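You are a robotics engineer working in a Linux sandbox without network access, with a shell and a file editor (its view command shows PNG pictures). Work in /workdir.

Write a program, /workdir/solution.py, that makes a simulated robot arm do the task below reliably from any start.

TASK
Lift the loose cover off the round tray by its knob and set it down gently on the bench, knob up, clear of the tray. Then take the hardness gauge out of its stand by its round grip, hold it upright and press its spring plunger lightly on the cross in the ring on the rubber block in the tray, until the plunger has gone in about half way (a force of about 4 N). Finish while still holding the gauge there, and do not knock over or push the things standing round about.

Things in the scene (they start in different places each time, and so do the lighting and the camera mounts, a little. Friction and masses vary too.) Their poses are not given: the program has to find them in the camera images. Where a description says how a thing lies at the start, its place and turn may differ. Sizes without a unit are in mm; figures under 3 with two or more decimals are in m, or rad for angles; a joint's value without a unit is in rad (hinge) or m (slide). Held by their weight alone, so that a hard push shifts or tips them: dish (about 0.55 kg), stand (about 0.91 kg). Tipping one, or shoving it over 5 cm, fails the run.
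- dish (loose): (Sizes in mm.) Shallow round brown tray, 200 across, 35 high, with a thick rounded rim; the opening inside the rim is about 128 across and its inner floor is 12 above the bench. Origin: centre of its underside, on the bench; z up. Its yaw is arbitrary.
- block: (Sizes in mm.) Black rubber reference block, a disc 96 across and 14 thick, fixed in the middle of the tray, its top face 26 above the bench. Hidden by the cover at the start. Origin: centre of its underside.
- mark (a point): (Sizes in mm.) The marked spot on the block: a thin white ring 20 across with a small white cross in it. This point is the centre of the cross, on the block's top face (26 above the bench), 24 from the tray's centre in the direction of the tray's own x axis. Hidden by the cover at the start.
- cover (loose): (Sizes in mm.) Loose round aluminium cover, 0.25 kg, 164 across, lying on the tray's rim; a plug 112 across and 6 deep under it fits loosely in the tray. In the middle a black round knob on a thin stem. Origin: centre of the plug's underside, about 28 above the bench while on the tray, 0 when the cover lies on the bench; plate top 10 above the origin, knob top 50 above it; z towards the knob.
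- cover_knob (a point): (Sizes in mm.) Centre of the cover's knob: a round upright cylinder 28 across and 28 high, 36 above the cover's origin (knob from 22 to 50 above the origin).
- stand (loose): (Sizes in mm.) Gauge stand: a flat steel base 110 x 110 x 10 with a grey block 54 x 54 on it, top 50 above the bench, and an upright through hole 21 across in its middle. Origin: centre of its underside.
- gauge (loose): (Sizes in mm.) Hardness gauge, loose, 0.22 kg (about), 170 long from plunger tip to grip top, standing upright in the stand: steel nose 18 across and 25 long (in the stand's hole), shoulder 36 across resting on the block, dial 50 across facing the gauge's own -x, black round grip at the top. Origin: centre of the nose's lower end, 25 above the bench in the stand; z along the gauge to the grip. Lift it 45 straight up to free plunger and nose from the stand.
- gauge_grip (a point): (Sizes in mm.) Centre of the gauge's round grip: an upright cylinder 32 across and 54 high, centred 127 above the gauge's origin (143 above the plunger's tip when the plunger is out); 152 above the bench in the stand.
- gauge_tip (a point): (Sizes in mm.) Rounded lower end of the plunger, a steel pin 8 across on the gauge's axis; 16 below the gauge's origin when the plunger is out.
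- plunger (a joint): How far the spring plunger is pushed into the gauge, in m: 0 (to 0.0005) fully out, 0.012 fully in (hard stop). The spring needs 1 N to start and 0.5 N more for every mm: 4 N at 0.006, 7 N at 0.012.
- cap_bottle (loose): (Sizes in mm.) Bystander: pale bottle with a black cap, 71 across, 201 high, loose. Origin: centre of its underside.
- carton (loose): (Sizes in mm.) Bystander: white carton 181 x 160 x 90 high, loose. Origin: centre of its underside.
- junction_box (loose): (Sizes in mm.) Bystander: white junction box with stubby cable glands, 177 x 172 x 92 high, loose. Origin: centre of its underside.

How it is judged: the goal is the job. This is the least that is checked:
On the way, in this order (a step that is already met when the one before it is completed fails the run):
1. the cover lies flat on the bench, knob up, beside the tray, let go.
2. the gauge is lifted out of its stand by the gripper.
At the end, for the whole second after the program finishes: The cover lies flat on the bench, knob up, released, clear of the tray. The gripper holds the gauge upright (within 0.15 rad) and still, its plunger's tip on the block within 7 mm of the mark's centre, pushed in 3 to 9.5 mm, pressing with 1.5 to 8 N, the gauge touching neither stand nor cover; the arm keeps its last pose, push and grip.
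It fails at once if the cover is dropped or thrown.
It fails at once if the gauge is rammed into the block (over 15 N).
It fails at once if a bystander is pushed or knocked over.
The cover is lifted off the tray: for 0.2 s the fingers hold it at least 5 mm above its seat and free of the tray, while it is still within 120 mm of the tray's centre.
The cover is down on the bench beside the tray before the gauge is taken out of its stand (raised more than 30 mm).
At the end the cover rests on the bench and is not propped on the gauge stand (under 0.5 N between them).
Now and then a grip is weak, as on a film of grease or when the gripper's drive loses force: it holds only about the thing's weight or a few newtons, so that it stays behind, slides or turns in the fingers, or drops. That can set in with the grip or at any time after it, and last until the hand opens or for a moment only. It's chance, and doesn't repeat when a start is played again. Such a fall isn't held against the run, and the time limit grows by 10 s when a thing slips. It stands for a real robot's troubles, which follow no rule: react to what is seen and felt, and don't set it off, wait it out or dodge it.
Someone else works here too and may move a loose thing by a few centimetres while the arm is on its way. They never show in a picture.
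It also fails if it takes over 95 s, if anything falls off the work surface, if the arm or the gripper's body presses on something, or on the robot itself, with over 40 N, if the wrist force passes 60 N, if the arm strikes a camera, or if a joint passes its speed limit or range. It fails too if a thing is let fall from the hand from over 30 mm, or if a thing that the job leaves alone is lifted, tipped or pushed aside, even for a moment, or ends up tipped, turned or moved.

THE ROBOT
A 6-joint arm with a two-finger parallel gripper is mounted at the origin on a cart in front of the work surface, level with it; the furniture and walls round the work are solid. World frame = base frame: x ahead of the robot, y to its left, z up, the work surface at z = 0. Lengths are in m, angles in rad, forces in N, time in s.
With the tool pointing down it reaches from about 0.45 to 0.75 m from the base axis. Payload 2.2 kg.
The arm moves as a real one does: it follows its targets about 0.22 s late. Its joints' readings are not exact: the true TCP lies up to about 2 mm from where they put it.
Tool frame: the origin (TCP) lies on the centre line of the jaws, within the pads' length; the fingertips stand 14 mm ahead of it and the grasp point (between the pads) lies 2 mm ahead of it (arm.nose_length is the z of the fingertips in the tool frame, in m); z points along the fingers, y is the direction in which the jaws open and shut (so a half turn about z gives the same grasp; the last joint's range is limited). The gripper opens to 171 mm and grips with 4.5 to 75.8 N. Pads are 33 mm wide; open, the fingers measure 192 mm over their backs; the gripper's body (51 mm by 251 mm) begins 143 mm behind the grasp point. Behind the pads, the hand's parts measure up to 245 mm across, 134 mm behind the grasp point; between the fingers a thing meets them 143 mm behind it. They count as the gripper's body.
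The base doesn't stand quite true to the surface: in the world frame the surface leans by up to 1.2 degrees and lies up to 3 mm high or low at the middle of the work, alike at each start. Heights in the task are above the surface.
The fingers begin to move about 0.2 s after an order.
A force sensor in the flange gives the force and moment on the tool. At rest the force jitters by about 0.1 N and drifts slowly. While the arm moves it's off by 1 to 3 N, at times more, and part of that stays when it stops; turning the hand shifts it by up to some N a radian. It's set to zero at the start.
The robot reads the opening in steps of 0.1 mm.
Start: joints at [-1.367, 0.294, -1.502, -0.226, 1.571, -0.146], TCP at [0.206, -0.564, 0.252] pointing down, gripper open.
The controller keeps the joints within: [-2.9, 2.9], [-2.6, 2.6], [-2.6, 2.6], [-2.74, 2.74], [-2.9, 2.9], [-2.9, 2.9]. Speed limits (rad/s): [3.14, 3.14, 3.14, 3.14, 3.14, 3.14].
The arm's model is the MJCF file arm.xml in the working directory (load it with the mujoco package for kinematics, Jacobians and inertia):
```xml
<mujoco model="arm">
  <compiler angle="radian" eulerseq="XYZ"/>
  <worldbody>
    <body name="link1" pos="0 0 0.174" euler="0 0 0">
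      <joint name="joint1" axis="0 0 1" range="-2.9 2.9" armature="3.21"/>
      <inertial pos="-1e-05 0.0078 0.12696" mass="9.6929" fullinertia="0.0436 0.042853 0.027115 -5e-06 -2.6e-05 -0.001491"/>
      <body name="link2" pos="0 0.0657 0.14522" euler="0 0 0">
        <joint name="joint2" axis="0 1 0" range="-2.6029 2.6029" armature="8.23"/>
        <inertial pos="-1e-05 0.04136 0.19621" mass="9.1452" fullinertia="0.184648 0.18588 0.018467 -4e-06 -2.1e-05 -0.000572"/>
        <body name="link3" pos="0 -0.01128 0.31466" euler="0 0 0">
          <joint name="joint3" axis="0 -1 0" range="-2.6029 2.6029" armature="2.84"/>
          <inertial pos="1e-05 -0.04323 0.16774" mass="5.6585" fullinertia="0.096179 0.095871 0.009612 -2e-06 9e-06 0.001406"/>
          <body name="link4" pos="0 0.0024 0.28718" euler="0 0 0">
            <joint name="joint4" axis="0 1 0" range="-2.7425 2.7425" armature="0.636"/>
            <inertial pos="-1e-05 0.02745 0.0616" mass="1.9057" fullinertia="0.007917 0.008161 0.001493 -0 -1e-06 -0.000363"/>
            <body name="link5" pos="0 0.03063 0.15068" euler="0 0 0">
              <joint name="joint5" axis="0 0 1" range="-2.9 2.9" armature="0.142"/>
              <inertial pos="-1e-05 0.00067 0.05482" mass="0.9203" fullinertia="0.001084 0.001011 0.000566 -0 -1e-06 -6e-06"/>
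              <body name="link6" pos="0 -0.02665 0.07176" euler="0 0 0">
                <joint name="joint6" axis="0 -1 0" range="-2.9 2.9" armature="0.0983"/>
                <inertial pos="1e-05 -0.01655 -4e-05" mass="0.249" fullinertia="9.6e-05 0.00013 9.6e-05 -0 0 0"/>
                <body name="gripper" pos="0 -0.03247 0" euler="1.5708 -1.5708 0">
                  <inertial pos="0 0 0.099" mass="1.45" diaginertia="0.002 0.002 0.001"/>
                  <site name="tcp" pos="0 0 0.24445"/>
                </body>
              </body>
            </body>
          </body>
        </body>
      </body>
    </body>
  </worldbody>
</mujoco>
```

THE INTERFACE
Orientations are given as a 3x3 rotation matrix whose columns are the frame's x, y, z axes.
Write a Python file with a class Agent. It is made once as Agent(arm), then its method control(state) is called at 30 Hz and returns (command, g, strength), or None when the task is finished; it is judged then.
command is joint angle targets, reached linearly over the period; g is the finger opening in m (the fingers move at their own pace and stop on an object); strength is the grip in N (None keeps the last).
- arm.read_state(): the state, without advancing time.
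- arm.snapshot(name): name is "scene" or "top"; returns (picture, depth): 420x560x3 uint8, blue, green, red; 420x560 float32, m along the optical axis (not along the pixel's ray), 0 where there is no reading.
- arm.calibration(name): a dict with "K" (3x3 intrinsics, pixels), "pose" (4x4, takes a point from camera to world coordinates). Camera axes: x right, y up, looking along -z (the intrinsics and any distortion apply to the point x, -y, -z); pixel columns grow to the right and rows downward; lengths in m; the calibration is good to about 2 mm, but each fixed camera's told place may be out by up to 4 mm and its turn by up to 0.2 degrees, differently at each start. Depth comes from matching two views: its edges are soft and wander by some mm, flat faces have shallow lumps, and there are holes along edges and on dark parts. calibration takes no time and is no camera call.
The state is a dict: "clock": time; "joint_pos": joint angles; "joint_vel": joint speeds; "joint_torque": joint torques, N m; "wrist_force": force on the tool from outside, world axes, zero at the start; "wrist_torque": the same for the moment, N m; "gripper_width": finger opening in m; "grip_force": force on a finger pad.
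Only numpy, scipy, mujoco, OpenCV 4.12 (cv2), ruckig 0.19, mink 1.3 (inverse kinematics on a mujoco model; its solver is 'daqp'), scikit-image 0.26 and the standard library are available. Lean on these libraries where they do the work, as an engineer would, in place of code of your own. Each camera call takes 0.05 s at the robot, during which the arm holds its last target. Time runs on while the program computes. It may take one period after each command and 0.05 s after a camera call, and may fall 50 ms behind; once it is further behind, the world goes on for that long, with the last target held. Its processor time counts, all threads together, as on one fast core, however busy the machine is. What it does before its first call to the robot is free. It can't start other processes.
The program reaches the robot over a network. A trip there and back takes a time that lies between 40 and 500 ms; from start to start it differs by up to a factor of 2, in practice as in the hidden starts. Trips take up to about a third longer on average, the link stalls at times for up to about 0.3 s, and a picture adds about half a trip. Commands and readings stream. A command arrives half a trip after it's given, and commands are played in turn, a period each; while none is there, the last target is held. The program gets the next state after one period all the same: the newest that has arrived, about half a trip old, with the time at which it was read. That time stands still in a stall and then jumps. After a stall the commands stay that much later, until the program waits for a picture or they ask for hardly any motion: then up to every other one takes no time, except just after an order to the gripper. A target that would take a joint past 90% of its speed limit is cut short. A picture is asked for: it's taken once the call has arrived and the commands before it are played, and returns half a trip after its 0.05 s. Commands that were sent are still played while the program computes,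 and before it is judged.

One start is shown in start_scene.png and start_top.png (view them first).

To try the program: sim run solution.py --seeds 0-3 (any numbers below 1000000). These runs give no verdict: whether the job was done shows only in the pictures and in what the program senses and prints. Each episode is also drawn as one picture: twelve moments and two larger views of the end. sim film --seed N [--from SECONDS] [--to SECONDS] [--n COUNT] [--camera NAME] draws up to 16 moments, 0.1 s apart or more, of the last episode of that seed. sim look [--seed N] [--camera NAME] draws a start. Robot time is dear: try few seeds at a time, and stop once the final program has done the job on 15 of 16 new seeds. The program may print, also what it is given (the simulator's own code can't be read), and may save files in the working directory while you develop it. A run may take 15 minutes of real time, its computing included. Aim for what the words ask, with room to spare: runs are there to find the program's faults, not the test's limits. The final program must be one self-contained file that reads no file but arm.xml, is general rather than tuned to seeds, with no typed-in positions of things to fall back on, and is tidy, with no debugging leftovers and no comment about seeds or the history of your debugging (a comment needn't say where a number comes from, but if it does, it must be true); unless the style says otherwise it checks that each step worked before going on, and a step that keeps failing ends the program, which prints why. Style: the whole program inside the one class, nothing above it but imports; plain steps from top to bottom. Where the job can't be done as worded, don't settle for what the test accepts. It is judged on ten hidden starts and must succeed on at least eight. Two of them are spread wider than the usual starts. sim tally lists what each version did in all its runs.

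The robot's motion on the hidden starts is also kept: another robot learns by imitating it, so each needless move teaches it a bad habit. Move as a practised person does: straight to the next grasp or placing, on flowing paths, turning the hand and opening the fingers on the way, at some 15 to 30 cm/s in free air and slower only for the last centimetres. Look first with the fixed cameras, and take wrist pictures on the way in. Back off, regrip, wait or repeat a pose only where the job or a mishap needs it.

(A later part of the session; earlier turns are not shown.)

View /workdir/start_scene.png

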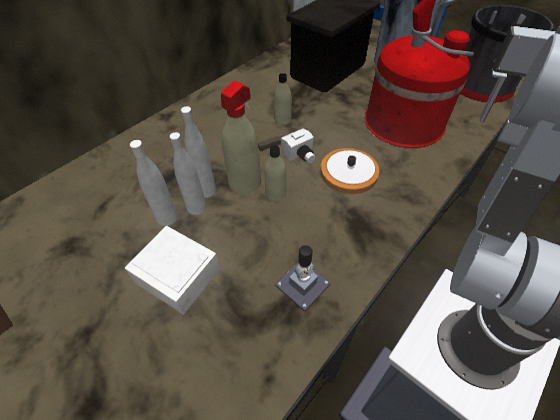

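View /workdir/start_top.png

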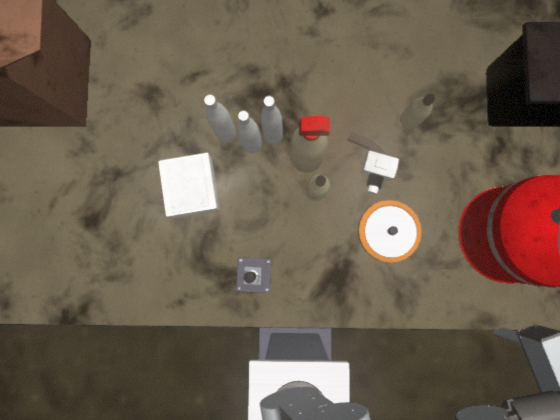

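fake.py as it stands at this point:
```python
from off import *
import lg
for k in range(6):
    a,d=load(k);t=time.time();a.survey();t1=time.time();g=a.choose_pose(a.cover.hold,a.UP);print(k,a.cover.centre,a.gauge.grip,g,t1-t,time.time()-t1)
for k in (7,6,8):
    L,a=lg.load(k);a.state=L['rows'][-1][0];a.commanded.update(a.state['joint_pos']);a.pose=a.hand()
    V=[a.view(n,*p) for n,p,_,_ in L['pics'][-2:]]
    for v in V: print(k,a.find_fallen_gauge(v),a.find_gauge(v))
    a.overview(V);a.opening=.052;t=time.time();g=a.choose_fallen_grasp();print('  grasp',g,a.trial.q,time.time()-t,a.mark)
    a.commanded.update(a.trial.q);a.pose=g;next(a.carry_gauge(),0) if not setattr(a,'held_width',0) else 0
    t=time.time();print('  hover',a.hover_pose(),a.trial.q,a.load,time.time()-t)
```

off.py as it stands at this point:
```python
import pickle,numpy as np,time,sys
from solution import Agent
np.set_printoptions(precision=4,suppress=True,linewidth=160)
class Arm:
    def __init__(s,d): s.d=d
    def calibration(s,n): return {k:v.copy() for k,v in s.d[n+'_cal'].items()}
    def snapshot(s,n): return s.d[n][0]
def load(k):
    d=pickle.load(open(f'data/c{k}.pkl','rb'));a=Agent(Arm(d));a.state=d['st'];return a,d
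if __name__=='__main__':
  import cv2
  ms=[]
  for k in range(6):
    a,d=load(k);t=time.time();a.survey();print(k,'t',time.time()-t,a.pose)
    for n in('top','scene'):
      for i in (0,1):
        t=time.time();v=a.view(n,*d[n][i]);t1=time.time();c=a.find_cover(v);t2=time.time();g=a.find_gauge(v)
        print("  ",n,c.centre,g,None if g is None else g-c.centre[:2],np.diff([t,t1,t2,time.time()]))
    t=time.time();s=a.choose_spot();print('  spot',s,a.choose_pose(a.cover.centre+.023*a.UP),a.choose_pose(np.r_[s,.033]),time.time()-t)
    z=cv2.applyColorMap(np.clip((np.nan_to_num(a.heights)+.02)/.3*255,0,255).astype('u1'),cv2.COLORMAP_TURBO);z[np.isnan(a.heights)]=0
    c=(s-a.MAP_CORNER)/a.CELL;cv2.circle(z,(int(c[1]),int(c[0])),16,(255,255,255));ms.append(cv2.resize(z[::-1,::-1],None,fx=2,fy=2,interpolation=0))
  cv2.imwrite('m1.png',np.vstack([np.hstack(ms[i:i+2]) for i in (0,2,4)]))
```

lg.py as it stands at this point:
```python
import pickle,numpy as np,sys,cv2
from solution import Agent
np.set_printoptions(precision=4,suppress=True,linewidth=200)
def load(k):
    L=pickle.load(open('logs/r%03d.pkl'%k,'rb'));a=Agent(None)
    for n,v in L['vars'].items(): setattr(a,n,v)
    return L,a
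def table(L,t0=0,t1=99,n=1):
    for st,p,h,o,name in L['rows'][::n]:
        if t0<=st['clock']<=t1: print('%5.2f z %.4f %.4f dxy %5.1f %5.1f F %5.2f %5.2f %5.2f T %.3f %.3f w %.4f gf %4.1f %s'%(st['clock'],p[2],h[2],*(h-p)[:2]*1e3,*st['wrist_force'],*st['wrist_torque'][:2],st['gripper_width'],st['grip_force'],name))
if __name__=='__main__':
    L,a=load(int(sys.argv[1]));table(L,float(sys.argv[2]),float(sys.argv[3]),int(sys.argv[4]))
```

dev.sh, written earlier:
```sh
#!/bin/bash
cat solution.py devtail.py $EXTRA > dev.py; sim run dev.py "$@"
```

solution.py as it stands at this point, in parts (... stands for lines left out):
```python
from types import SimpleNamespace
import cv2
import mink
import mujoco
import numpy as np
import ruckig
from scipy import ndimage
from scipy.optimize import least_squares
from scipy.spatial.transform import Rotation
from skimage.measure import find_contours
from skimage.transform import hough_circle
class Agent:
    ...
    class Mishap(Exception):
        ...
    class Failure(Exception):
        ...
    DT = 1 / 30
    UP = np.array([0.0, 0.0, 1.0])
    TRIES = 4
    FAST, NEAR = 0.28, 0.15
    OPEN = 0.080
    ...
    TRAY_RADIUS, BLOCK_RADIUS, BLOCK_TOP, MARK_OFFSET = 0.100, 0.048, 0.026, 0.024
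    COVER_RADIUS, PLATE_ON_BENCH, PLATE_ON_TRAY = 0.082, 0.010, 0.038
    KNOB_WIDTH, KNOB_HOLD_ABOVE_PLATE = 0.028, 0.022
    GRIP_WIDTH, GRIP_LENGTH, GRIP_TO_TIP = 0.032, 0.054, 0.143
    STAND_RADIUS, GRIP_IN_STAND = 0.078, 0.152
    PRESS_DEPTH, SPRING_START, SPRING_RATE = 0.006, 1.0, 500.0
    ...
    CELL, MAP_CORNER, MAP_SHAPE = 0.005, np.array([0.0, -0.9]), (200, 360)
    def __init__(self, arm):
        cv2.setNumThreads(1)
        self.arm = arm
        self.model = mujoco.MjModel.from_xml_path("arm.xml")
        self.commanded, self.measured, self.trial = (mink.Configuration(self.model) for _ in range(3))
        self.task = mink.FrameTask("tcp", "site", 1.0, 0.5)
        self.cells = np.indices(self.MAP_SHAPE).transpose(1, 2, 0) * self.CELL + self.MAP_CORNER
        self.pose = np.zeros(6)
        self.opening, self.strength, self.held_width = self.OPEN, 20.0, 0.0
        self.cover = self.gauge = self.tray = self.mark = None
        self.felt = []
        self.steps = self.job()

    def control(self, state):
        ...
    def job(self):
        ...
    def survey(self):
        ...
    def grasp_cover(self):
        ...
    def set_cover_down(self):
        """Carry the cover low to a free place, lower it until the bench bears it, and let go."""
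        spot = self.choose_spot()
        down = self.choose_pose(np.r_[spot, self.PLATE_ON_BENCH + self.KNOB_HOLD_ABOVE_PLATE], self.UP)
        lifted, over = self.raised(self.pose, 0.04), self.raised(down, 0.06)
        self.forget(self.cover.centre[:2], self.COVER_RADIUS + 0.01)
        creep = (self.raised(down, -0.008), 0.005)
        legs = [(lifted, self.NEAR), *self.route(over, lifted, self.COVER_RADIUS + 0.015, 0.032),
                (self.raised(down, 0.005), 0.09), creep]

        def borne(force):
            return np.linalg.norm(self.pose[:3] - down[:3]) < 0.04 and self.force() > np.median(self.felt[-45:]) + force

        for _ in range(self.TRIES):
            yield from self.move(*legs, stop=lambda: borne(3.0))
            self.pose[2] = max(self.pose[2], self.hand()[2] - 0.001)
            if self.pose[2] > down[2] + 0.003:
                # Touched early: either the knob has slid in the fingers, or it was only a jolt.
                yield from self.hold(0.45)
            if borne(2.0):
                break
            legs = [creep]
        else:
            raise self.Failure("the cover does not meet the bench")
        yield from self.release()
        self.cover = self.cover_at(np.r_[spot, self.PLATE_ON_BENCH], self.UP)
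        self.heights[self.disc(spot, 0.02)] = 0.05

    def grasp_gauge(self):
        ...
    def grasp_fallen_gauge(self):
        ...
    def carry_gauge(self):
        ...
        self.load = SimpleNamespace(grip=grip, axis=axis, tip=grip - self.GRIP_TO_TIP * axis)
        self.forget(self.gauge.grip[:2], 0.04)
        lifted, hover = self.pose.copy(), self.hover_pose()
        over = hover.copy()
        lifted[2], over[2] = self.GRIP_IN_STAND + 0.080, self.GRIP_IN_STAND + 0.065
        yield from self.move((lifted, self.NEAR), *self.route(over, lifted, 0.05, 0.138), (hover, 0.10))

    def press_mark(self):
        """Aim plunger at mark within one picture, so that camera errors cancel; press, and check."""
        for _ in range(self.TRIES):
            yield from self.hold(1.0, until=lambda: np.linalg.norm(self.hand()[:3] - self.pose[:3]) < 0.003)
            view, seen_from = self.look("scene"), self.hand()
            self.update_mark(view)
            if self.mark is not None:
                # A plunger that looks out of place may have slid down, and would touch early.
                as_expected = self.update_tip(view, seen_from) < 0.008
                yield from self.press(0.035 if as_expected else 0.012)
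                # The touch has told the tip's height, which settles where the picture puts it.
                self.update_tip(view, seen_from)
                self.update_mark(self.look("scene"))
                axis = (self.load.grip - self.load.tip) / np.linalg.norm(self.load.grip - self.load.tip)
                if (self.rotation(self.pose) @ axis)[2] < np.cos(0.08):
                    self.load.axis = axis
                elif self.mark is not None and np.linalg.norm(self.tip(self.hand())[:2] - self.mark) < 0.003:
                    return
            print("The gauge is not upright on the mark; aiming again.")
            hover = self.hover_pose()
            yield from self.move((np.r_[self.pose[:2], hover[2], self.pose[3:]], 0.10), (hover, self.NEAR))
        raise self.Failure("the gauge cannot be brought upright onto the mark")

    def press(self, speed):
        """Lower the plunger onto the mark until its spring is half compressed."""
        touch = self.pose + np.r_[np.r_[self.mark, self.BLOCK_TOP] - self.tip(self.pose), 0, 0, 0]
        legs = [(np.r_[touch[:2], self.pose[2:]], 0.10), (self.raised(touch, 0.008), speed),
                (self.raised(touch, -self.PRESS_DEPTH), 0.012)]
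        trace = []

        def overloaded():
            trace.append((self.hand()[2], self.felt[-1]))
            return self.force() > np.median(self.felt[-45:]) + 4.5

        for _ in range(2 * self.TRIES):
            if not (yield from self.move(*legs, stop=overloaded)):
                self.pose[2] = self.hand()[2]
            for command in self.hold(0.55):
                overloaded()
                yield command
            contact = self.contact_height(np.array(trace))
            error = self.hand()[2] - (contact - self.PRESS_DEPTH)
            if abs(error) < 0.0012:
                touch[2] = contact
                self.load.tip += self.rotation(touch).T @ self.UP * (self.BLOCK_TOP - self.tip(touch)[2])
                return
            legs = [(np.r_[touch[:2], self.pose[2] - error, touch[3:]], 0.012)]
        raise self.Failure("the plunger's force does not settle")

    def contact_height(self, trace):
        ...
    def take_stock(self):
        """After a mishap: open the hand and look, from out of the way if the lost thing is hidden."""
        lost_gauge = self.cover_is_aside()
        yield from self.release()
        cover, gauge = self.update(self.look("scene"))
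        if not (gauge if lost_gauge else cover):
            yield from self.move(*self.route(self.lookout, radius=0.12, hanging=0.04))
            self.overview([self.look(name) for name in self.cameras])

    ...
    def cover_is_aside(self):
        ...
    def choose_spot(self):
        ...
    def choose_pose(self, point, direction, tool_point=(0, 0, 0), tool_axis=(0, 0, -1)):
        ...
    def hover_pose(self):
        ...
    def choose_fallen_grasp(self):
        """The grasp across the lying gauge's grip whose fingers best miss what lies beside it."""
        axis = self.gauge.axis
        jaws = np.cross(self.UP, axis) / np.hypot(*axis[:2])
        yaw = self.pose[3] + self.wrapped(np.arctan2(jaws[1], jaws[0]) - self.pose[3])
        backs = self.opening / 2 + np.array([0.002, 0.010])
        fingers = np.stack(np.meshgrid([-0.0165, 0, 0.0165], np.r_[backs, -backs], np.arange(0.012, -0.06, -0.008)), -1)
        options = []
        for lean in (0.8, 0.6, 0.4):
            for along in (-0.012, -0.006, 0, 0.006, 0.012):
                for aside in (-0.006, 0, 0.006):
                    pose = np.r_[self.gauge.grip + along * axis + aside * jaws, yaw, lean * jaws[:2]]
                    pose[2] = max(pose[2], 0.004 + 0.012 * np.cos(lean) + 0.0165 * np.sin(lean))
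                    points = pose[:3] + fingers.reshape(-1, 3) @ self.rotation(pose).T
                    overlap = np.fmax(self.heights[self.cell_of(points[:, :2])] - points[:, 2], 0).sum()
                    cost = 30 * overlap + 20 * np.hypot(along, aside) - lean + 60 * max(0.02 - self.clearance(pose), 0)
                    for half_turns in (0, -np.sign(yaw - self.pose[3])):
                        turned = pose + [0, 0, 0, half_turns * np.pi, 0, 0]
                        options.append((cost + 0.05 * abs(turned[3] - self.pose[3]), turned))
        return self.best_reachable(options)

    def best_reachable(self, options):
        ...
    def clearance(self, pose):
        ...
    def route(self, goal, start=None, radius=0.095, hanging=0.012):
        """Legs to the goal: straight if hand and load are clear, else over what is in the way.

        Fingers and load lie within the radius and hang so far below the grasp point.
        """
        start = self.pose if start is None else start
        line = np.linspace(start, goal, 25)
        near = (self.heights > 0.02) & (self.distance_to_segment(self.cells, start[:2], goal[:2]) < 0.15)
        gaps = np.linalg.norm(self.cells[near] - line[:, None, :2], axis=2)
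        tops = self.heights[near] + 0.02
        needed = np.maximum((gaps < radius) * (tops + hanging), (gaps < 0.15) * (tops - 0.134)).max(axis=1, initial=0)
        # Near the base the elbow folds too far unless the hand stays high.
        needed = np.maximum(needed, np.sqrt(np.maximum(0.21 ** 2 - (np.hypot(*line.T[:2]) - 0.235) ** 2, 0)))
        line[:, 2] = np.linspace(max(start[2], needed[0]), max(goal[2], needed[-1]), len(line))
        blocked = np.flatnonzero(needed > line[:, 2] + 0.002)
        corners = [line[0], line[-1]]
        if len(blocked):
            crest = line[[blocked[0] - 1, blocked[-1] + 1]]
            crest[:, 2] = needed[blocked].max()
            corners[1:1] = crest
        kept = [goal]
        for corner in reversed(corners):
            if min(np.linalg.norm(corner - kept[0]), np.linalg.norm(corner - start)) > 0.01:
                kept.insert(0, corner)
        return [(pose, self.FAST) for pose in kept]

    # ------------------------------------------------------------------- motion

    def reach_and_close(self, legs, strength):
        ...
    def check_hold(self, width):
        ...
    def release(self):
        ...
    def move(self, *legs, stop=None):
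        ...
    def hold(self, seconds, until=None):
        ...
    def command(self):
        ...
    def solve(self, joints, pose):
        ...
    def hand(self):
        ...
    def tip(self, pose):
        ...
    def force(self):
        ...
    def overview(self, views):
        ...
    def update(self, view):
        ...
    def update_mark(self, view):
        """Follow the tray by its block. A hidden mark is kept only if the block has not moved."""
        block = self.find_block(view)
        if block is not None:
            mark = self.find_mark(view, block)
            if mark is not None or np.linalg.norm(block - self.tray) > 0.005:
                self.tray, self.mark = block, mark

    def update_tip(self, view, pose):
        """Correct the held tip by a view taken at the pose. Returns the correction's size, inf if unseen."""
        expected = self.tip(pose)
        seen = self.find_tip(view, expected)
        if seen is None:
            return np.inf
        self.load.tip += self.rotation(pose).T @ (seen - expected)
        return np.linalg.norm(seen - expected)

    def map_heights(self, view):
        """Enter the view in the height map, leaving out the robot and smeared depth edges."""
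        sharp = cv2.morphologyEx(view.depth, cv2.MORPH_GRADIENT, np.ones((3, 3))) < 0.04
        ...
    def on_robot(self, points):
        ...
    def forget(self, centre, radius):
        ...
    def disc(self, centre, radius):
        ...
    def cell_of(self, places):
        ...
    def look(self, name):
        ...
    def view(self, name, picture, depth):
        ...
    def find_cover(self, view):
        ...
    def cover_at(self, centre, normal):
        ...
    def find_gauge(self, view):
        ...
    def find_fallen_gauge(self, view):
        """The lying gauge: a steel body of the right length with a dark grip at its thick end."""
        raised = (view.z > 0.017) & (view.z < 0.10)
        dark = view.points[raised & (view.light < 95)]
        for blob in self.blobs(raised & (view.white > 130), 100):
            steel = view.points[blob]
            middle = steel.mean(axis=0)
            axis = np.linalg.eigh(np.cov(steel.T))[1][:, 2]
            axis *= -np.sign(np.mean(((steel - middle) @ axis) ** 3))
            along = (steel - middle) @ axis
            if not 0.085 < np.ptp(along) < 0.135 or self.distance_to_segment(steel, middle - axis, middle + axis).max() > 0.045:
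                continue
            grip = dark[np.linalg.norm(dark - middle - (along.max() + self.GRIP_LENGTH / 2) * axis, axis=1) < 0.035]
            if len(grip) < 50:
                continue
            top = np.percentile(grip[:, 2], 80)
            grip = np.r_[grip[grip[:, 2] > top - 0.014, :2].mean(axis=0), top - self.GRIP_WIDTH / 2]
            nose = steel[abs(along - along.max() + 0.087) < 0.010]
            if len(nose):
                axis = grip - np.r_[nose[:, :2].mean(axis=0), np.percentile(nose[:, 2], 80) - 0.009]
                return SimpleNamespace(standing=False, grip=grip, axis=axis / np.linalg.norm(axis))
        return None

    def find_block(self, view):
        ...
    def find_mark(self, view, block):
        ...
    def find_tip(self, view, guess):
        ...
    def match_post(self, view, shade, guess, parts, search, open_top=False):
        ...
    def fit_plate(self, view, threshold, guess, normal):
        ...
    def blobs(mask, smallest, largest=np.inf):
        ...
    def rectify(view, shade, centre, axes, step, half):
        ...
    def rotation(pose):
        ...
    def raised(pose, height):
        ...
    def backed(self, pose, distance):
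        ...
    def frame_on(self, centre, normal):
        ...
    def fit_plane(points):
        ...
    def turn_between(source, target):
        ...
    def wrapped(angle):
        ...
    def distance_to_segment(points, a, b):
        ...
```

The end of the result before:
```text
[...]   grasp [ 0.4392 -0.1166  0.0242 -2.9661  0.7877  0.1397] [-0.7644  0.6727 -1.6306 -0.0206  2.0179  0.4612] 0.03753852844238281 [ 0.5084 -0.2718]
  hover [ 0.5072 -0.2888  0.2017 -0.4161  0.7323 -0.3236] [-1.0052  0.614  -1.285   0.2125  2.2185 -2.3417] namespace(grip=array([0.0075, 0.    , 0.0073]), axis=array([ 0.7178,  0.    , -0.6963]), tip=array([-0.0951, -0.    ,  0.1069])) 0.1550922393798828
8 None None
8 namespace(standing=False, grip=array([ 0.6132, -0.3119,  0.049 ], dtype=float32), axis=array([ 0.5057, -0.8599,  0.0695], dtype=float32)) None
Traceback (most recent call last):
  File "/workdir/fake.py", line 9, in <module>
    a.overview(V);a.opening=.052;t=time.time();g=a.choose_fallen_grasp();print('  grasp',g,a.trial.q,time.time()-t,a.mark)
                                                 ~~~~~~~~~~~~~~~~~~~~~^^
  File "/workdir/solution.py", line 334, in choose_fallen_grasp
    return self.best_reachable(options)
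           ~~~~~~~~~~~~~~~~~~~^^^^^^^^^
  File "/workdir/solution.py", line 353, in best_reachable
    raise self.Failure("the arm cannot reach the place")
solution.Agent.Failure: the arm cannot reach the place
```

```bash
cd /workdir; python - <<'E'
s=open('solution.py').read()
s=s.replace('''            if not 0.085 < np.ptp(along) < 0.135 or self.distance_to_segment(steel, middle - axis, middle + axis).max() > 0.045:
''','''            across = self.distance_to_segment(steel, middle - axis, middle + axis)
            if not 0.085 < np.ptp(along) < 0.135 or np.percentile(across, 90) > 0.035:
''').replace("for lean in (0.8, 0.6, 0.4):","for lean in (0.8, 0.6, 0.4, 0.2):")
open('solution.py','w').write(s)
E
python fake.py | tail -4
cat > drop.py <<'E'
_B2=Agent
class Agent(_B2):
    dropped=False
    def carry_gauge(s):
        g=super().carry_gauge()
        n=int(np.random.default_rng(int(s.stand[0]*1e3)).integers(22,55))
        for i,c in enumerate(g):
            if not s.dropped:
                if i==n: s.opening=0.045
                if i==n+8: s.opening=0.0; s.dropped=True
            yield c
    def grasp_fallen_gauge(s):
        print('fallen',s.gauge)
        yield from super().grasp_fallen_gauge()
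E
EXTRA=drop.py ./dev.sh --seeds 4-5;EXTRA=drop.py ./dev.sh --seeds 8-9
```

```text
8 namespace(standing=False, grip=array([ 0.6155, -0.3145,  0.0477], dtype=float32), axis=array([ 0.513 , -0.8575,  0.039 ], dtype=float32)) None
8 namespace(standing=False, grip=array([ 0.6132, -0.3119,  0.049 ], dtype=float32), axis=array([ 0.5057, -0.8599,  0.0695], dtype=float32)) None
  grasp [ 0.6155 -0.3145  0.0477 -2.6024  0.1716  0.1027] [-0.6413  0.9677 -1.0079 -0.2081  1.6628  0.3801] 0.47989630699157715 None
  hover [ 0.5894 -0.256   0.202  -0.6524  1.0583 -0.8086] [-1.0182  0.9042 -0.9958  0.6808  2.7138 -2.6108] namespace(grip=array([0., 0., 0.]), axis=array([ 0.9716,  0.    , -0.2367]), tip=array([-0.1389, -0.    ,  0.0338])) 0.1368093490600586
seed 4: ran (21.56 s, 1.01 s of it while the program computed)
  peaks (forces smoothed over 0.04 s; joint_speed as a share of its limit): {'wrist_N': 8.7, 'joint_speed': 0.35}
  printed:
    t 3.0 update cover [0.  0.  0.2] gauge [0.6 0.3 0. ] mark False
    t 11.8 update cover None gauge [-0.2  0.5  0. ] mark False
    Mishap: the load slipped out of the fingers
    t 16.5 update cover [ 0.7 -2.8  0. ] gauge None mark True
    fallen namespace(standing=False, grip=array([0.29733938, 0.00244213, 0.01451842], dtype=float32), axis=array([-0.9457628, -0.3244315, -0.0166391], dtype=float32))
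    Stopped: the arm cannot reach the place
    log logs/r009.pkl
seed 5: ran (39.17 s, 0.57 s of it while the program computed)
  peaks (forces smoothed over 0.04 s; joint_speed as a share of its limit): {'wrist_N': 7.03, 'joint_speed': 0.54}
  printed:
    t 2.9 update cover [-0.5  1.   0.4] gauge [ 0.6 -1.   0. ] mark False
    t 10.7 update cover [0.9 1.  0.2] gauge [-1.3  0.9  0. ] mark False
    Mishap: the load slipped out of the fingers
    t 15.4 update cover [-2.2  0.3 -0.1] gauge None mark True
    fallen namespace(standing=False, grip=array([ 0.6242766 , -0.1393696 ,  0.01621659], dtype=float32), axis=array([ 0.27981728, -0.9554094 , -0.09431383], dtype=float32))
    t 28.0 press mark [ 0.507 -0.268] tip [ 0.0041  0.0024 -0.1423] (0.035,)
    t 32.0 pressed tip [ 0.0041  0.0024 -0.1461] hand [ 0.5027 -0.27    0.1649 -1.0576  0.5245 -0.9264]
    The gauge is not upright on the mark; aiming again.
    t 34.4 press mark [ 0.507  -0.2679] tip [ 0.0076  0.0016 -0.1461] (0.035,)
    t 37.5 pressed tip [ 0.0076  0.0016 -0.1464] hand [ 0.4997 -0.2697  0.1664 -0.4568  0.9557 -0.4708]
    log logs/r010.pkl
seed 4 drawn, picture: /workdir/pics/film_17_4.png
seed 5 drawn, picture: /workdir/pics/film_17_5.png
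2 run
seed 8: ran (37.35 s, 0.21 s of it while the program computed)
  peaks (forces smoothed over 0.04 s; joint_speed as a share of its limit): {'wrist_N': 6.05, 'joint_speed': 0.56}
  printed:
    t 4.1 update cover [-0.1  0.  -0.1] gauge [ 0.2 -0.2  0. ] mark False
    t 12.3 update cover [ 0.3 -0.9  0.3] gauge [0.1 0.1 0. ] mark True
    Mishap: the load slipped out of the fingers
    t 17.4 update cover [-1.   0.9 -0.1] gauge None mark True
    fallen namespace(standing=False, grip=array([0.33943617, 0.14332499, 0.0138091 ], dtype=float32), axis=array([-0.5572176 ,  0.82912505, -0.04538958], dtype=float32))
    t 31.9 press mark [0.4329 0.2776] tip [-0.0088  0.0046 -0.1426] (0.035,)
    t 35.8 pressed tip [-0.0088  0.0046 -0.1399] hand [ 0.4418  0.2731  0.1599 -2.5499  0.6777  0.455 ]
    log logs/r011.pkl
seed 9: ran (38.53 s, 0.45 s of it while the program computed)
  peaks (forces smoothed over 0.04 s; joint_speed as a share of its limit): {'wrist_N': 6.12, 'joint_speed': 0.38}
  printed:
    t 2.5 update cover [-0.1  0.1  0.1] gauge [-0.4  0.4  0. ] mark False
    t 10.4 update cover [3.1 1.2 0.5] gauge [-0.1 -0.2  0. ] mark False
    Mishap: the load slipped out of the fingers
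    t 15.2 update cover [ 2.7 -0.7 -0.5] gauge None mark True
    fallen namespace(standing=False, grip=array([ 0.408599  , -0.09418742,  0.01284681], dtype=float32), axis=array([-0.03494304, -0.9980642 , -0.05144769], dtype=float32))
    t 28.5 press mark [ 0.4703 -0.2491] tip [ 0.008   0.0102 -0.1424] (0.035,)
    t 32.5 pressed tip [ 0.008   0.0102 -0.1394] hand [ 0.4625 -0.2593  0.1596 -0.1767  0.8094 -0.145 ]
    The gauge is not upright on the mark; aiming again.
    t 33.9 press mark [ 0.4703 -0.2491] tip [ 0.006   0.0132 -0.1394] (0.035,)
    t 36.9 pressed tip [ 0.006   0.0132 -0.1397] hand [ 0.4646 -0.2623  0.1597 -0.1769  0.8096 -0.1454]
    log logs/r012.pkl
seed 8 drawn, picture: /workdir/pics/film_19_8.png
seed 9 drawn, picture: /workdir/pics/film_19_9.png
2 run
```

View /workdir/pics/film_17_5.png

```bash
cd /workdir; python plot.py 10 11 12; python -c "
import cv2,numpy as np
cv2.imwrite('m2.png',np.vstack([cv2.imread('pics/film_19_%d.png'%k)[675:] for k in (8,9)]))"
```

View /workdir/m2.png

View /workdir/m0.png

View /workdir/m1.png

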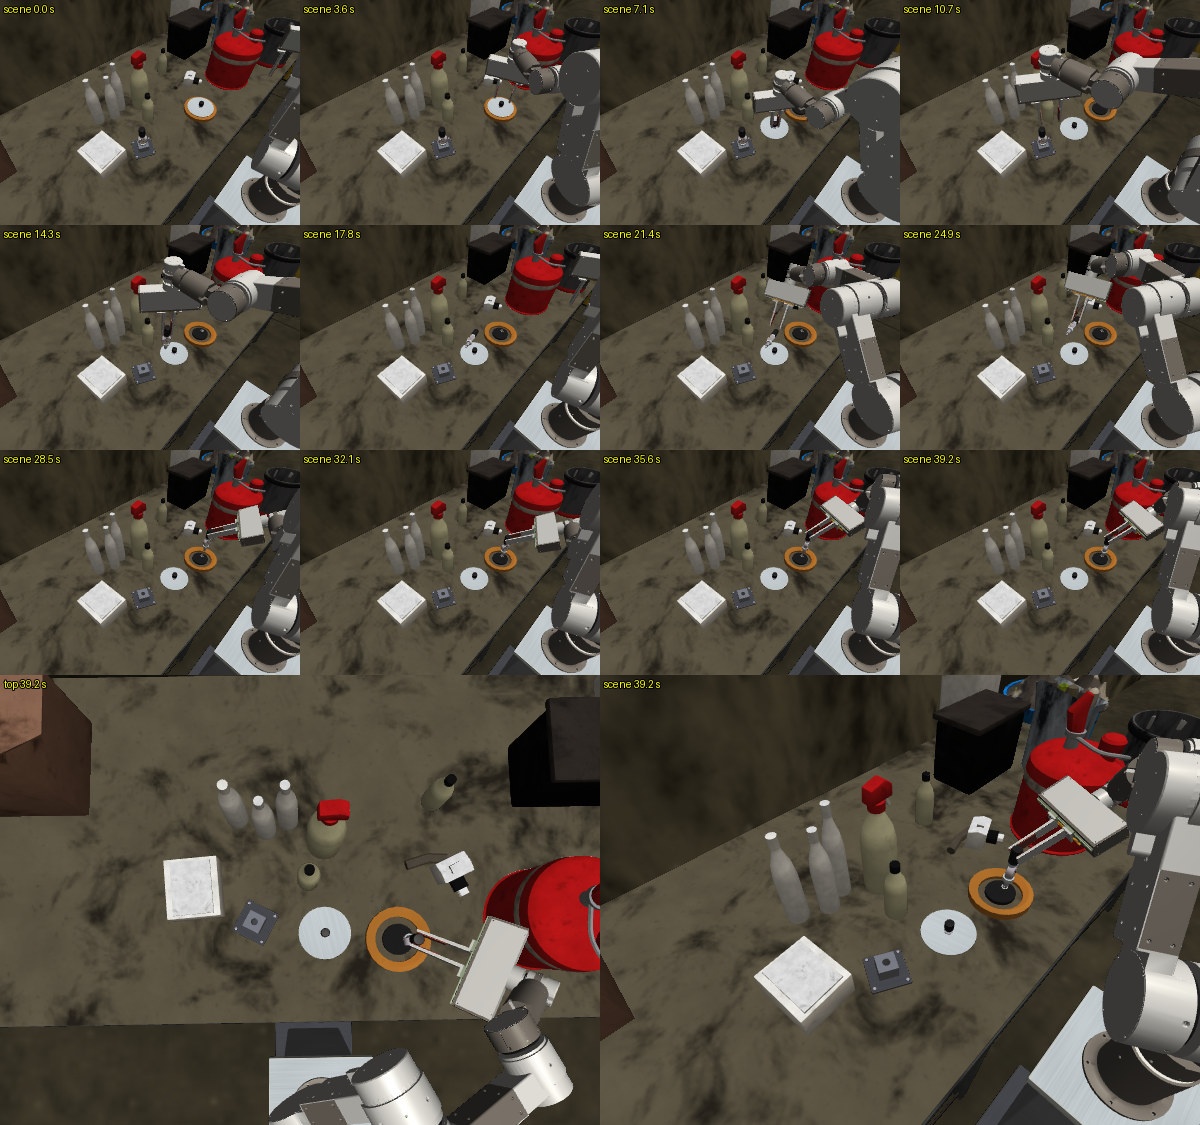

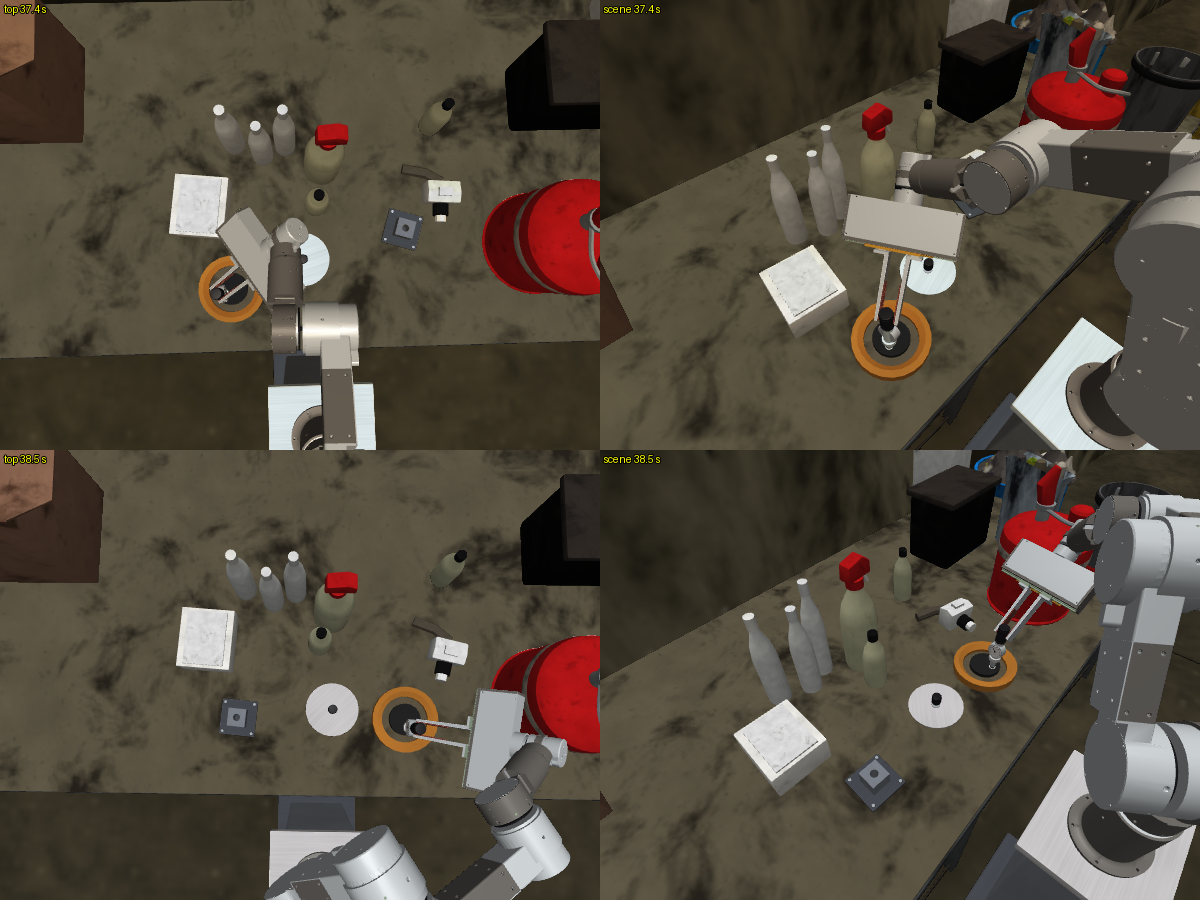

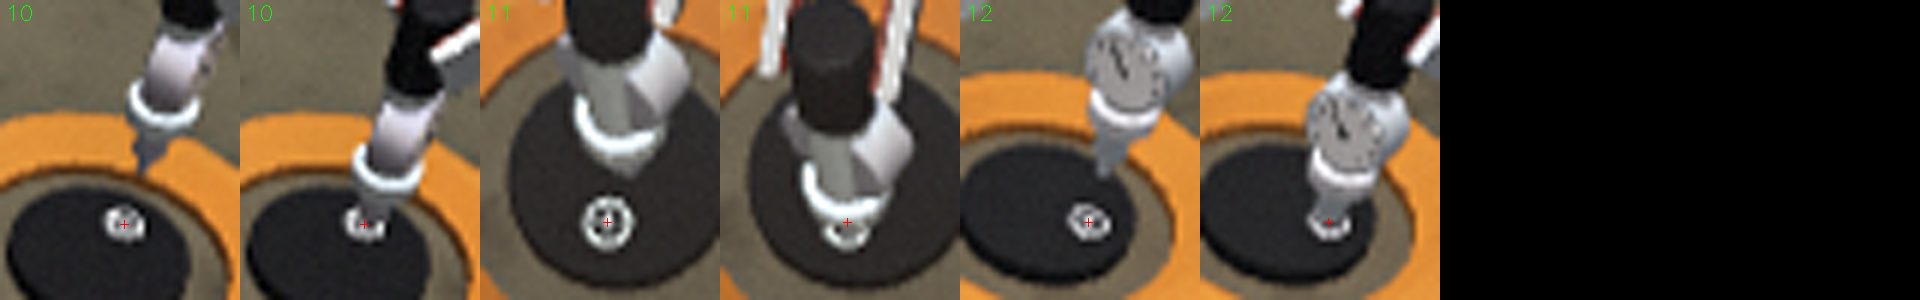

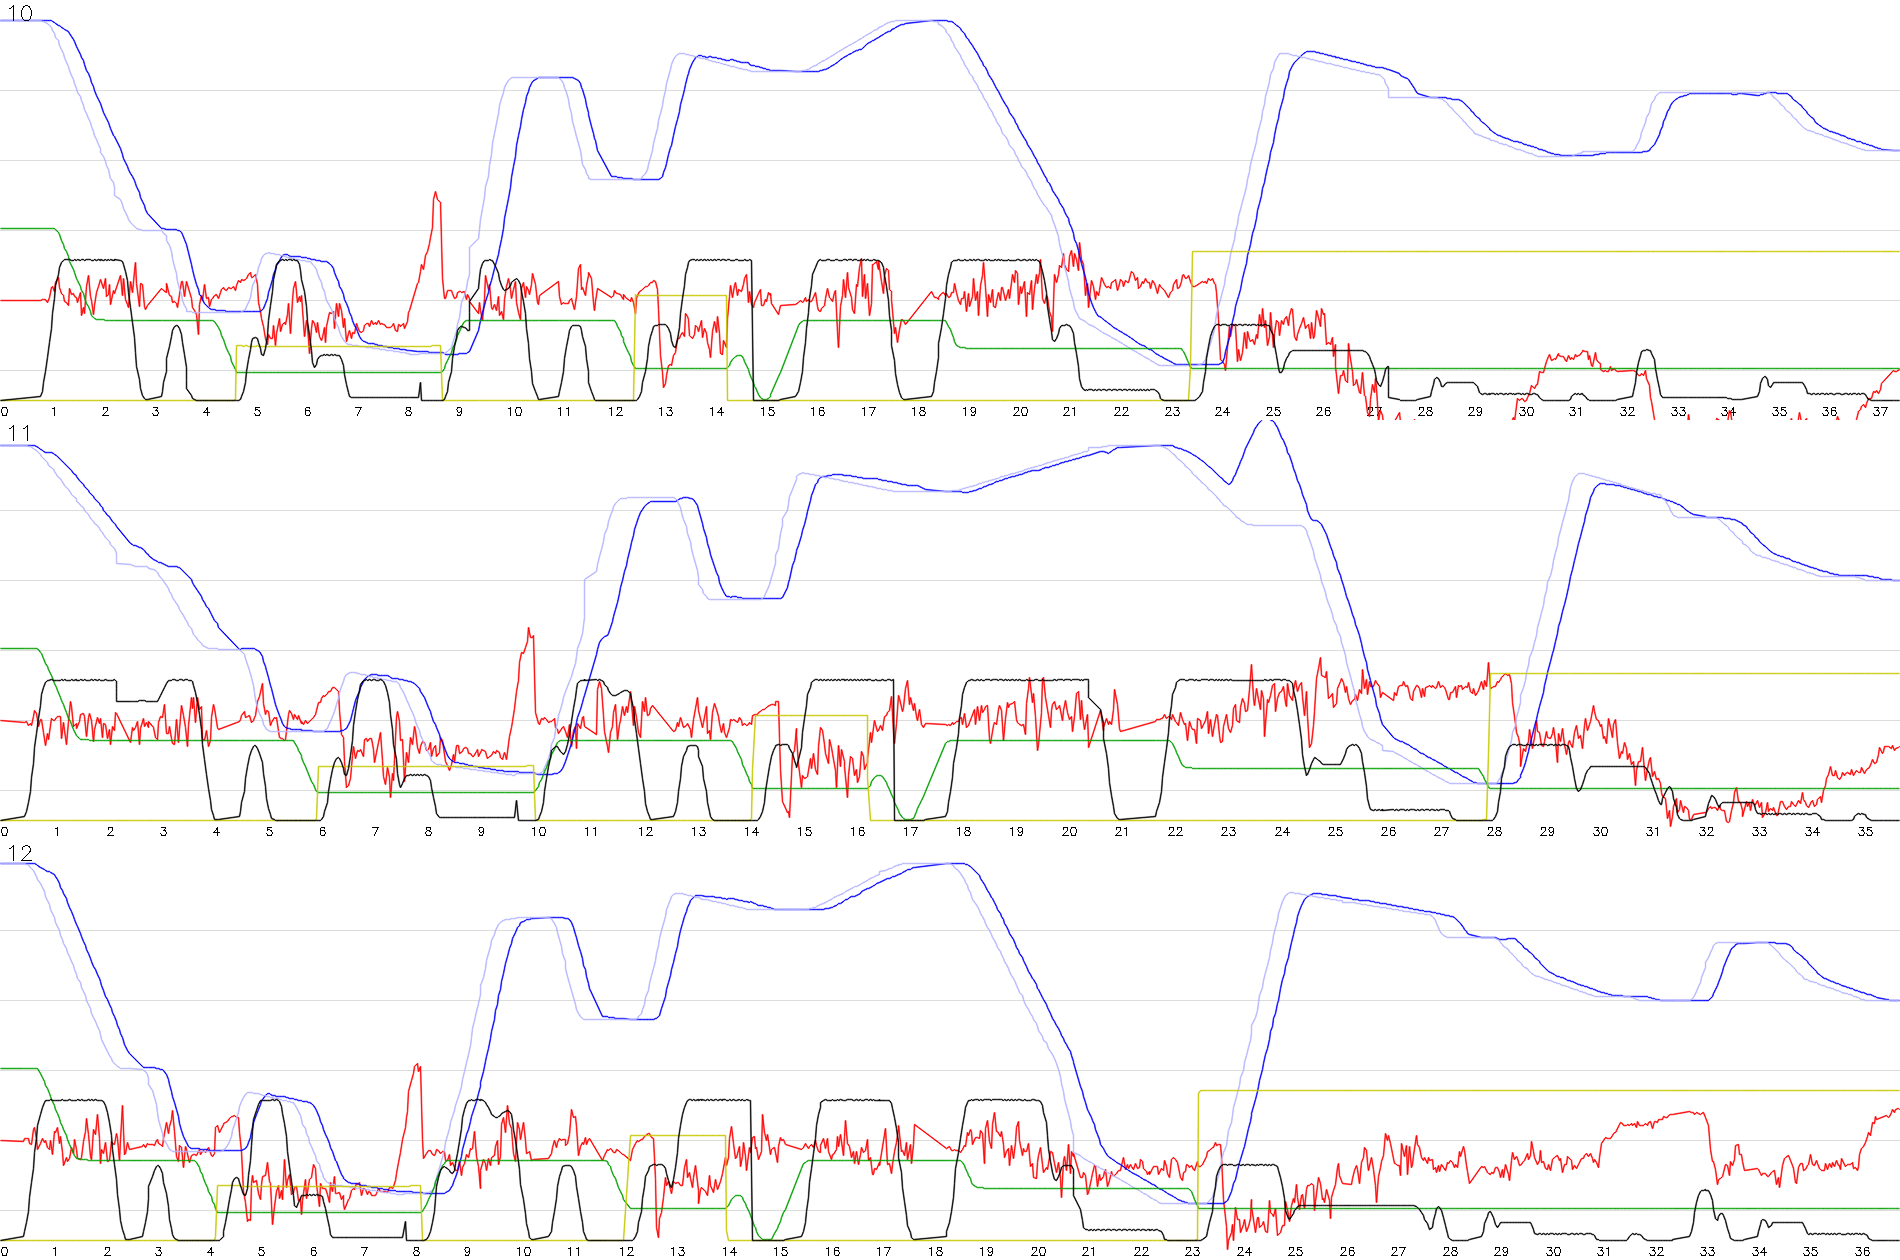

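```bash
cd /workdir; python - <<'E'
s=open('solution.py').read()
def rep(a,b):
    global s
    assert s.count(a)==1,a
    s=s.replace(a,b)
a=s.index('        start = self.pose if start is None');b=s.index('        kept = [goal]')
s=s[:a]+'''        start = self.pose if start is None else start
        line, stations = np.linspace(start, goal, 25), np.arange(25)
        ends = [0, 24]
        # Near the base the elbow folds too far: swing wide of it, or else stay high.
        reach = np.hypot(*line.T[:2])
        bends = [reach.argmin()] if reach.min() < 0.39 and 3 < reach.argmin() < 21 else []
        for bend in bends:
            line[:, :2] += np.outer(np.interp(stations, [0, bend, 24], [0, 0.43 / reach[bend] - 1, 0]), line[bend, :2])
        needed = np.sqrt(np.maximum(0.21 ** 2 - (np.hypot(*line.T[:2]) - 0.235) ** 2, 0))

        things = self.heights > 0.02
        gaps, tops = np.linalg.norm(self.cells[things] - line[:, None, :2], axis=2), self.heights[things] + 0.02
        for_load, for_body = (gaps < radius) * (tops + hanging), (gaps < 0.15) * (tops - 0.134)
        needed = np.maximum(needed, np.maximum(for_load, for_body).max(axis=1))
        line[:, 2] = np.linspace(*np.maximum(line[ends, 2], needed[ends]), 25)
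        blocked = np.flatnonzero(needed > line[:, 2] + 0.002)
        crest = [blocked[0] - 1, blocked[-1] + 1] if len(blocked) else []
        line[crest, 2] = np.maximum(line[crest, 2], needed[blocked].max(initial=0))
        profile = np.unique(ends + crest)
        line[:, 2] = np.interp(stations, profile, line[profile, 2])

        corners = line[np.unique(ends + crest + bends)]
'''+s[b:]
rep('''        yield from self.release()
        self.cover = self.cover_at''','''        early = self.pose[2] > down[2] + 0.005
        yield from self.release()
        if early:
            raise self.Mishap("the cover came to rest sooner than expected")
        self.cover = self.cover_at''')
a=s.index('    def press_mark');b=s.index('    def press(self')
s=s[:a]+'''    def press_mark(self):
        """Aim plunger at mark within one picture, so that camera errors cancel; press, and check."""
        for attempt in range(self.TRIES):
            if attempt:
                print("The gauge is not upright on the mark; aiming again.")
                hover = self.hover_pose()
                yield from self.move((np.r_[self.pose[:2], hover[2], self.pose[3:]], 0.10), (hover, self.NEAR))
            yield from self.hold(1.0, until=lambda: np.linalg.norm(self.hand()[:3] - self.pose[:3]) < 0.003)
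            view, seen_from = self.look("scene"), self.hand()
            self.update_mark(view)
            if self.mark is None:
                continue
            as_expected = self.update_tip(view, seen_from, may_have_slid=not attempt) < 0.008
            yield from self.press(0.035 if as_expected else 0.012)
            # The touch has told the tip's height, which settles where the picture puts it.
            self.update_tip(view, seen_from, may_have_slid=False)
            self.update_mark(self.look("scene"))
            axis = (self.load.grip - self.load.tip) / np.linalg.norm(self.load.grip - self.load.tip)
            if (self.rotation(self.pose) @ axis)[2] < np.cos(0.08):
                self.load.axis = axis
            elif self.mark is not None and np.linalg.norm(self.tip(self.hand())[:2] - self.mark) < 0.0035:
                return
        raise self.Failure("the gauge cannot be brought upright onto the mark")

'''+s[b:]
rep("def update_tip(self, view, pose):","def update_tip(self, view, pose, may_have_slid):")
rep('''            return np.inf
        self.load.tip''','''            return np.inf
        # A tip that has slid down looks as if it had moved towards the camera.
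        sight = (seen - view.eye) / np.linalg.norm((seen - view.eye)[:2])
        nearer = (expected - seen) @ sight
        if may_have_slid and nearer > 0.007:
            seen += (nearer - 0.003) * sight
        self.load.tip''')
rep('''        yield from self.release()
        cover, gauge''','''        yield from self.release()
        yield from self.hold(0.8, until=lambda: self.state["gripper_width"] > self.OPEN - 0.002)
        cover, gauge''')
rep("self.cover = self.gauge = self.tray = self.mark = None","self.cover = self.gauge = self.tray = self.stand = self.mark = None")
open('solution.py','w').write(s)
E
cat > fake2.py <<'E'
from off import *
import lg
a,d=load(2);a.survey()
for g in ([.5,.2,.114],[.36,.35,.114],[.5,-.2,.114]):
    t=time.time();r=a.route(np.r_[g,-2.6,0,0]);print(np.array([x[0][:4] for x in r]),time.time()-t)
# detection margins over the recorded pictures
mp,fp=Agent.match_post,Agent.fit_plate;S={}
def m(s,v,sh,g,p,se,open_top=False):
    r=mp(s,v,sh,g,p,se,open_top);S.setdefault((n,{.025:'grip',.07:'block',.035:'tip'}[se]),[]).append(round(float(r[1]),2));return r
def f(s,*x):
    r=fp(s,*x);S.setdefault((n,'plate'),[]).append(round(float(r[1]),2));return r
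Agent.match_post,Agent.fit_plate=m,f
for k in (2,3,4,5,10,11,12):
    L,a=lg.load(k)
    for j,(n,p,st,i) in enumerate(L['pics']):
        v=a.view(n,*p);a.state=st;a.find_cover(v);a.find_gauge(v)
        if j>2:a.find_block(v)
        if j==len(L['pics'])-2: a.find_tip(v,a.tip(a.hand()) if k>9 else a.hand()[:3]-[0,0,.138]) if k>9 else a.find_tip(v,a.hand()[:3]-[0,0,.138])
for k,v in S.items():print(k,sorted(v))
E
python fake2.py
cat > mis.py <<'E'
_B2=Agent
class Agent(_B2):
    done=set()
    def glitch(s,g,n,m,key):
        for i,c in enumerate(g):
            if key not in s.done:
                if i==n: s.opening=0.04
                if i==n+m: s.opening=0.0; s.done.add(key)
            yield c
    def set_cover_down(s): yield from s.glitch(super().set_cover_down(),NC,16 if NC<5 else 8,'c')
    def carry_gauge(s):
        if 'g' in s.done or not STAY:
            s.gauge.grip=s.gauge.grip.copy()
            if s.mark is not None: s.mark=s.mark+[.025,-.02]; s.tray=s.tray+[.025,-.02]
        yield from s.glitch(super().carry_gauge(),0 if STAY else 999,18,'g')
    def survey(s):
        super().survey()
        s.cover=s.cover_at(s.cover.centre+[.03,.02,0],s.UP)
    def grasp_gauge(s):
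        if 'm' not in s.done: s.gauge.grip=s.gauge.grip+[-.02,.03,0]; s.done.add('m')
        yield from super().grasp_gauge()
E
(cat mis.py; echo "NC,STAY=0,True")>m1.py; (cat mis.py; echo "NC,STAY=19,False")>m2.py
EXTRA=m1.py ./dev.sh --seeds 10; EXTRA=m2.py ./dev.sh --seeds 11-12
```

```text
[[ 0.5    0.2    0.114 -2.6  ]] 0.007124185562133789
[[ 0.4199 -0.0928  0.2306 -2.6879]
 [ 0.36    0.35    0.2123 -2.6   ]
 [ 0.36    0.35    0.114  -2.6   ]] 0.00693511962890625
[[ 0.5   -0.2    0.114 -2.6  ]] 0.007162809371948242
('top', 'plate') [0.92, 1.0, 1.0, 1.0, 1.0, 1.0, 1.0, 1.0, 1.0, 1.0, 1.0, 1.0]
('top', 'grip') [0.25, 0.32, 0.62, 0.63, 0.8, 0.8, 0.82, 0.83, 0.84]
('scene', 'plate') [0.65, 0.75, 0.75, 0.87, 0.87, 0.92, 0.93, 0.93, 0.93, 0.95, 0.95, 0.97, 0.98, 0.98, 0.98, 0.98, 1.0, 1.0, 1.0, 1.0, 1.0, 1.0, 1.0, 1.0, 1.0, 1.0, 1.0, 1.0, 1.0, 1.0, 1.0, 1.0, 1.0, 1.0, 1.0, 1.0, 1.0, 1.0, 1.0, 1.0, 1.0, 1.0, 1.0, 1.0, 1.0]
('scene', 'grip') [0.06, 0.11, 0.13, 0.25, 0.25, 0.25, 0.26, 0.26, 0.26, 0.27, 0.27, 0.27, 0.27, 0.28, 0.28, 0.28, 0.28, 0.28, 0.28, 0.29, 0.29, 0.29, 0.29, 0.29, 0.29, 0.29, 0.3, 0.3, 0.3, 0.3, 0.3, 0.3, 0.3, 0.3, 0.31, 0.31, 0.31, 0.31, 0.31, 0.31, 0.31, 0.32, 0.32, 0.32, 0.32, 0.33, 0.33, 0.33, 0.33, 0.33, 0.33, 0.33, 0.34, 0.34, 0.35, 0.36, 0.36, 0.36, 0.36, 0.37, 0.38, 0.38, 0.38, 0.39, 0.39, 0.4, 0.44, 0.75, 0.75, 0.76, 0.77, 0.77, 0.77, 0.77, 0.78, 0.79, 0.8, 0.8, 0.81, 0.82, 0.82, 0.82, 0.85, 0.86, 0.88]
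('scene', 'block') [0.04, 0.33, 0.5, 0.59, 0.63, 0.67, 0.7, 0.74, 0.75, 0.75, 0.78, 0.8, 0.8, 0.84, 0.84, 0.84, 0.84, 0.84, 0.84, 0.84, 0.84, 0.85, 0.85, 0.85, 0.85, 0.85, 0.85, 0.86, 0.87, 0.87, 0.87]
('scene', 'tip') [0.76, 0.78, 0.86, 0.87, 0.87, 0.88, 0.89]
('top', 'block') [0.83, 0.83, 0.84, 0.84, 0.84]
seed 10: ran (43.13 s, 0.84 s of it while the program computed)
  peaks (forces smoothed over 0.04 s; joint_speed as a share of its limit): {'wrist_N': 4.84, 'joint_speed': 0.36}
  printed:
    t 2.9 update cover [-29.9 -20.   -0.5] gauge [ 1.3 -0.8  0. ] mark False
    t 4.0 update cover [-0.2  0.3  0.2] gauge [-1.   0.9  0. ] mark False
    Mishap: the load slipped out of the fingers
    t 8.0 update cover [0.9 0.3 0.2] gauge [0.7 0.5 0. ] mark False
    t 9.6 update cover [-0.2  0.3  0.1] gauge [-0.8 -0.7  0. ] mark False
    Mishap: the load slipped out of the fingers
    t 13.2 update cover [3.6 3.5 0.2] gauge [0.6 0.1 0. ] mark False
    t 14.2 update cover [-0.2  0.   0.1] gauge [-0.7 -0.3  0. ] mark False
    t 22.4 update cover None gauge [ 20.8 -29.2   0. ] mark True
    t 23.4 update cover None gauge [-0.4 -0.7  0. ] mark True
    Mishap: the load slipped out of the fingers
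    t 27.6 update cover [ 0.8  0.4 -0.3] gauge [0.9 0.5 0. ] mark True
    t 28.8 update cover None gauge [-0.1 -0.   0. ] mark True
    Mishap: the load slipped out of the fingers
    t 32.8 update cover None gauge [1.9 0.4 0. ] mark True
    t 33.6 update cover None gauge [-1.   0.6  0. ] mark True
    t 38.3 press mark [ 0.4099 -0.1277] tip [ 0.     0.    -0.138] (0.035,)
    t 41.6 pressed tip [ 0.      0.     -0.1394] hand [ 4.102e-01 -1.278e-01  1.584e-01 -2.548e+00 -4.000e-04 -7.000e-04]
    log logs/r013.pkl
seed 10 drawn, picture: /workdir/pics/film_20_10.png
1 run
seed 11: ran (28.24 s, 0.61 s of it while the program computed)
  peaks (forces smoothed over 0.04 s; joint_speed as a share of its limit): {'wrist_N': 10.49, 'joint_speed': 0.19}
  printed:
    t 3.0 update cover [-29.9 -20.2  -0.3] gauge [0.2 0.  0. ] mark False
    t 3.7 update cover [-0.   0.1  0.1] gauge [-0.5  0.1  0. ] mark False
    Mishap: the load slipped out of the fingers
    t 8.1 update cover [-104.4 -154.   -27.5] gauge [0.8 0.1 0. ] mark True
    t 9.1 update cover [-0.1  0.1  0.1] gauge [ 0.1 -0.1  0. ] mark True
    t 17.6 update cover None gauge [ 19.6 -29.8   0. ] mark True
    t 18.5 update cover [-2.6 -2.2  0.3] gauge [0.1 0.  0. ] mark True
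    t 23.4 press mark [ 0.4902 -0.1388] tip [-0.002  0.001 -0.138] (0.035,)
    t 26.7 pressed tip [-0.002  0.001 -0.138] hand [ 4.9240e-01 -1.3990e-01  1.5830e-01 -2.4918e+00 -2.0000e-04 -7.0000e-04]
    log logs/r014.pkl
seed 12: ran (29.12 s, 0.68 s of it while the program computed)
  peaks (forces smoothed over 0.04 s; joint_speed as a share of its limit): {'wrist_N': 6.49, 'joint_speed': 0.45}
  printed:
    t 3.6 update cover [-30.  -20.   -0.1] gauge None mark False
    t 4.7 update cover [ 0.1 -0.  -0. ] gauge None mark False
    Mishap: the load slipped out of the fingers
    t 8.9 update cover [48.5 18.9  5.9] gauge None mark False
    t 10.3 update cover [ 0.  -0.1 -0.2] gauge None mark False
    t 18.9 update cover [ 1.2  0.7 -0.3] gauge [ 20.7 -30.5   0. ] mark True
    t 19.8 update cover [ 0.1 -0.1 -0.2] gauge [-0.7  0.4  0. ] mark True
    t 24.2 press mark [0.4705 0.121 ] tip [ 0.001  0.001 -0.138] (0.035,)
    t 27.5 pressed tip [ 0.001   0.001  -0.1382] hand [ 4.6980e-01  1.2010e-01  1.5830e-01 -2.4935e+00  1.0000e-04 -8.0000e-04]
    log logs/r015.pkl
seed 11 drawn, picture: /workdir/pics/film_22_11.png
seed 12 drawn, picture: /workdir/pics/film_22_12.png
2 run
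```

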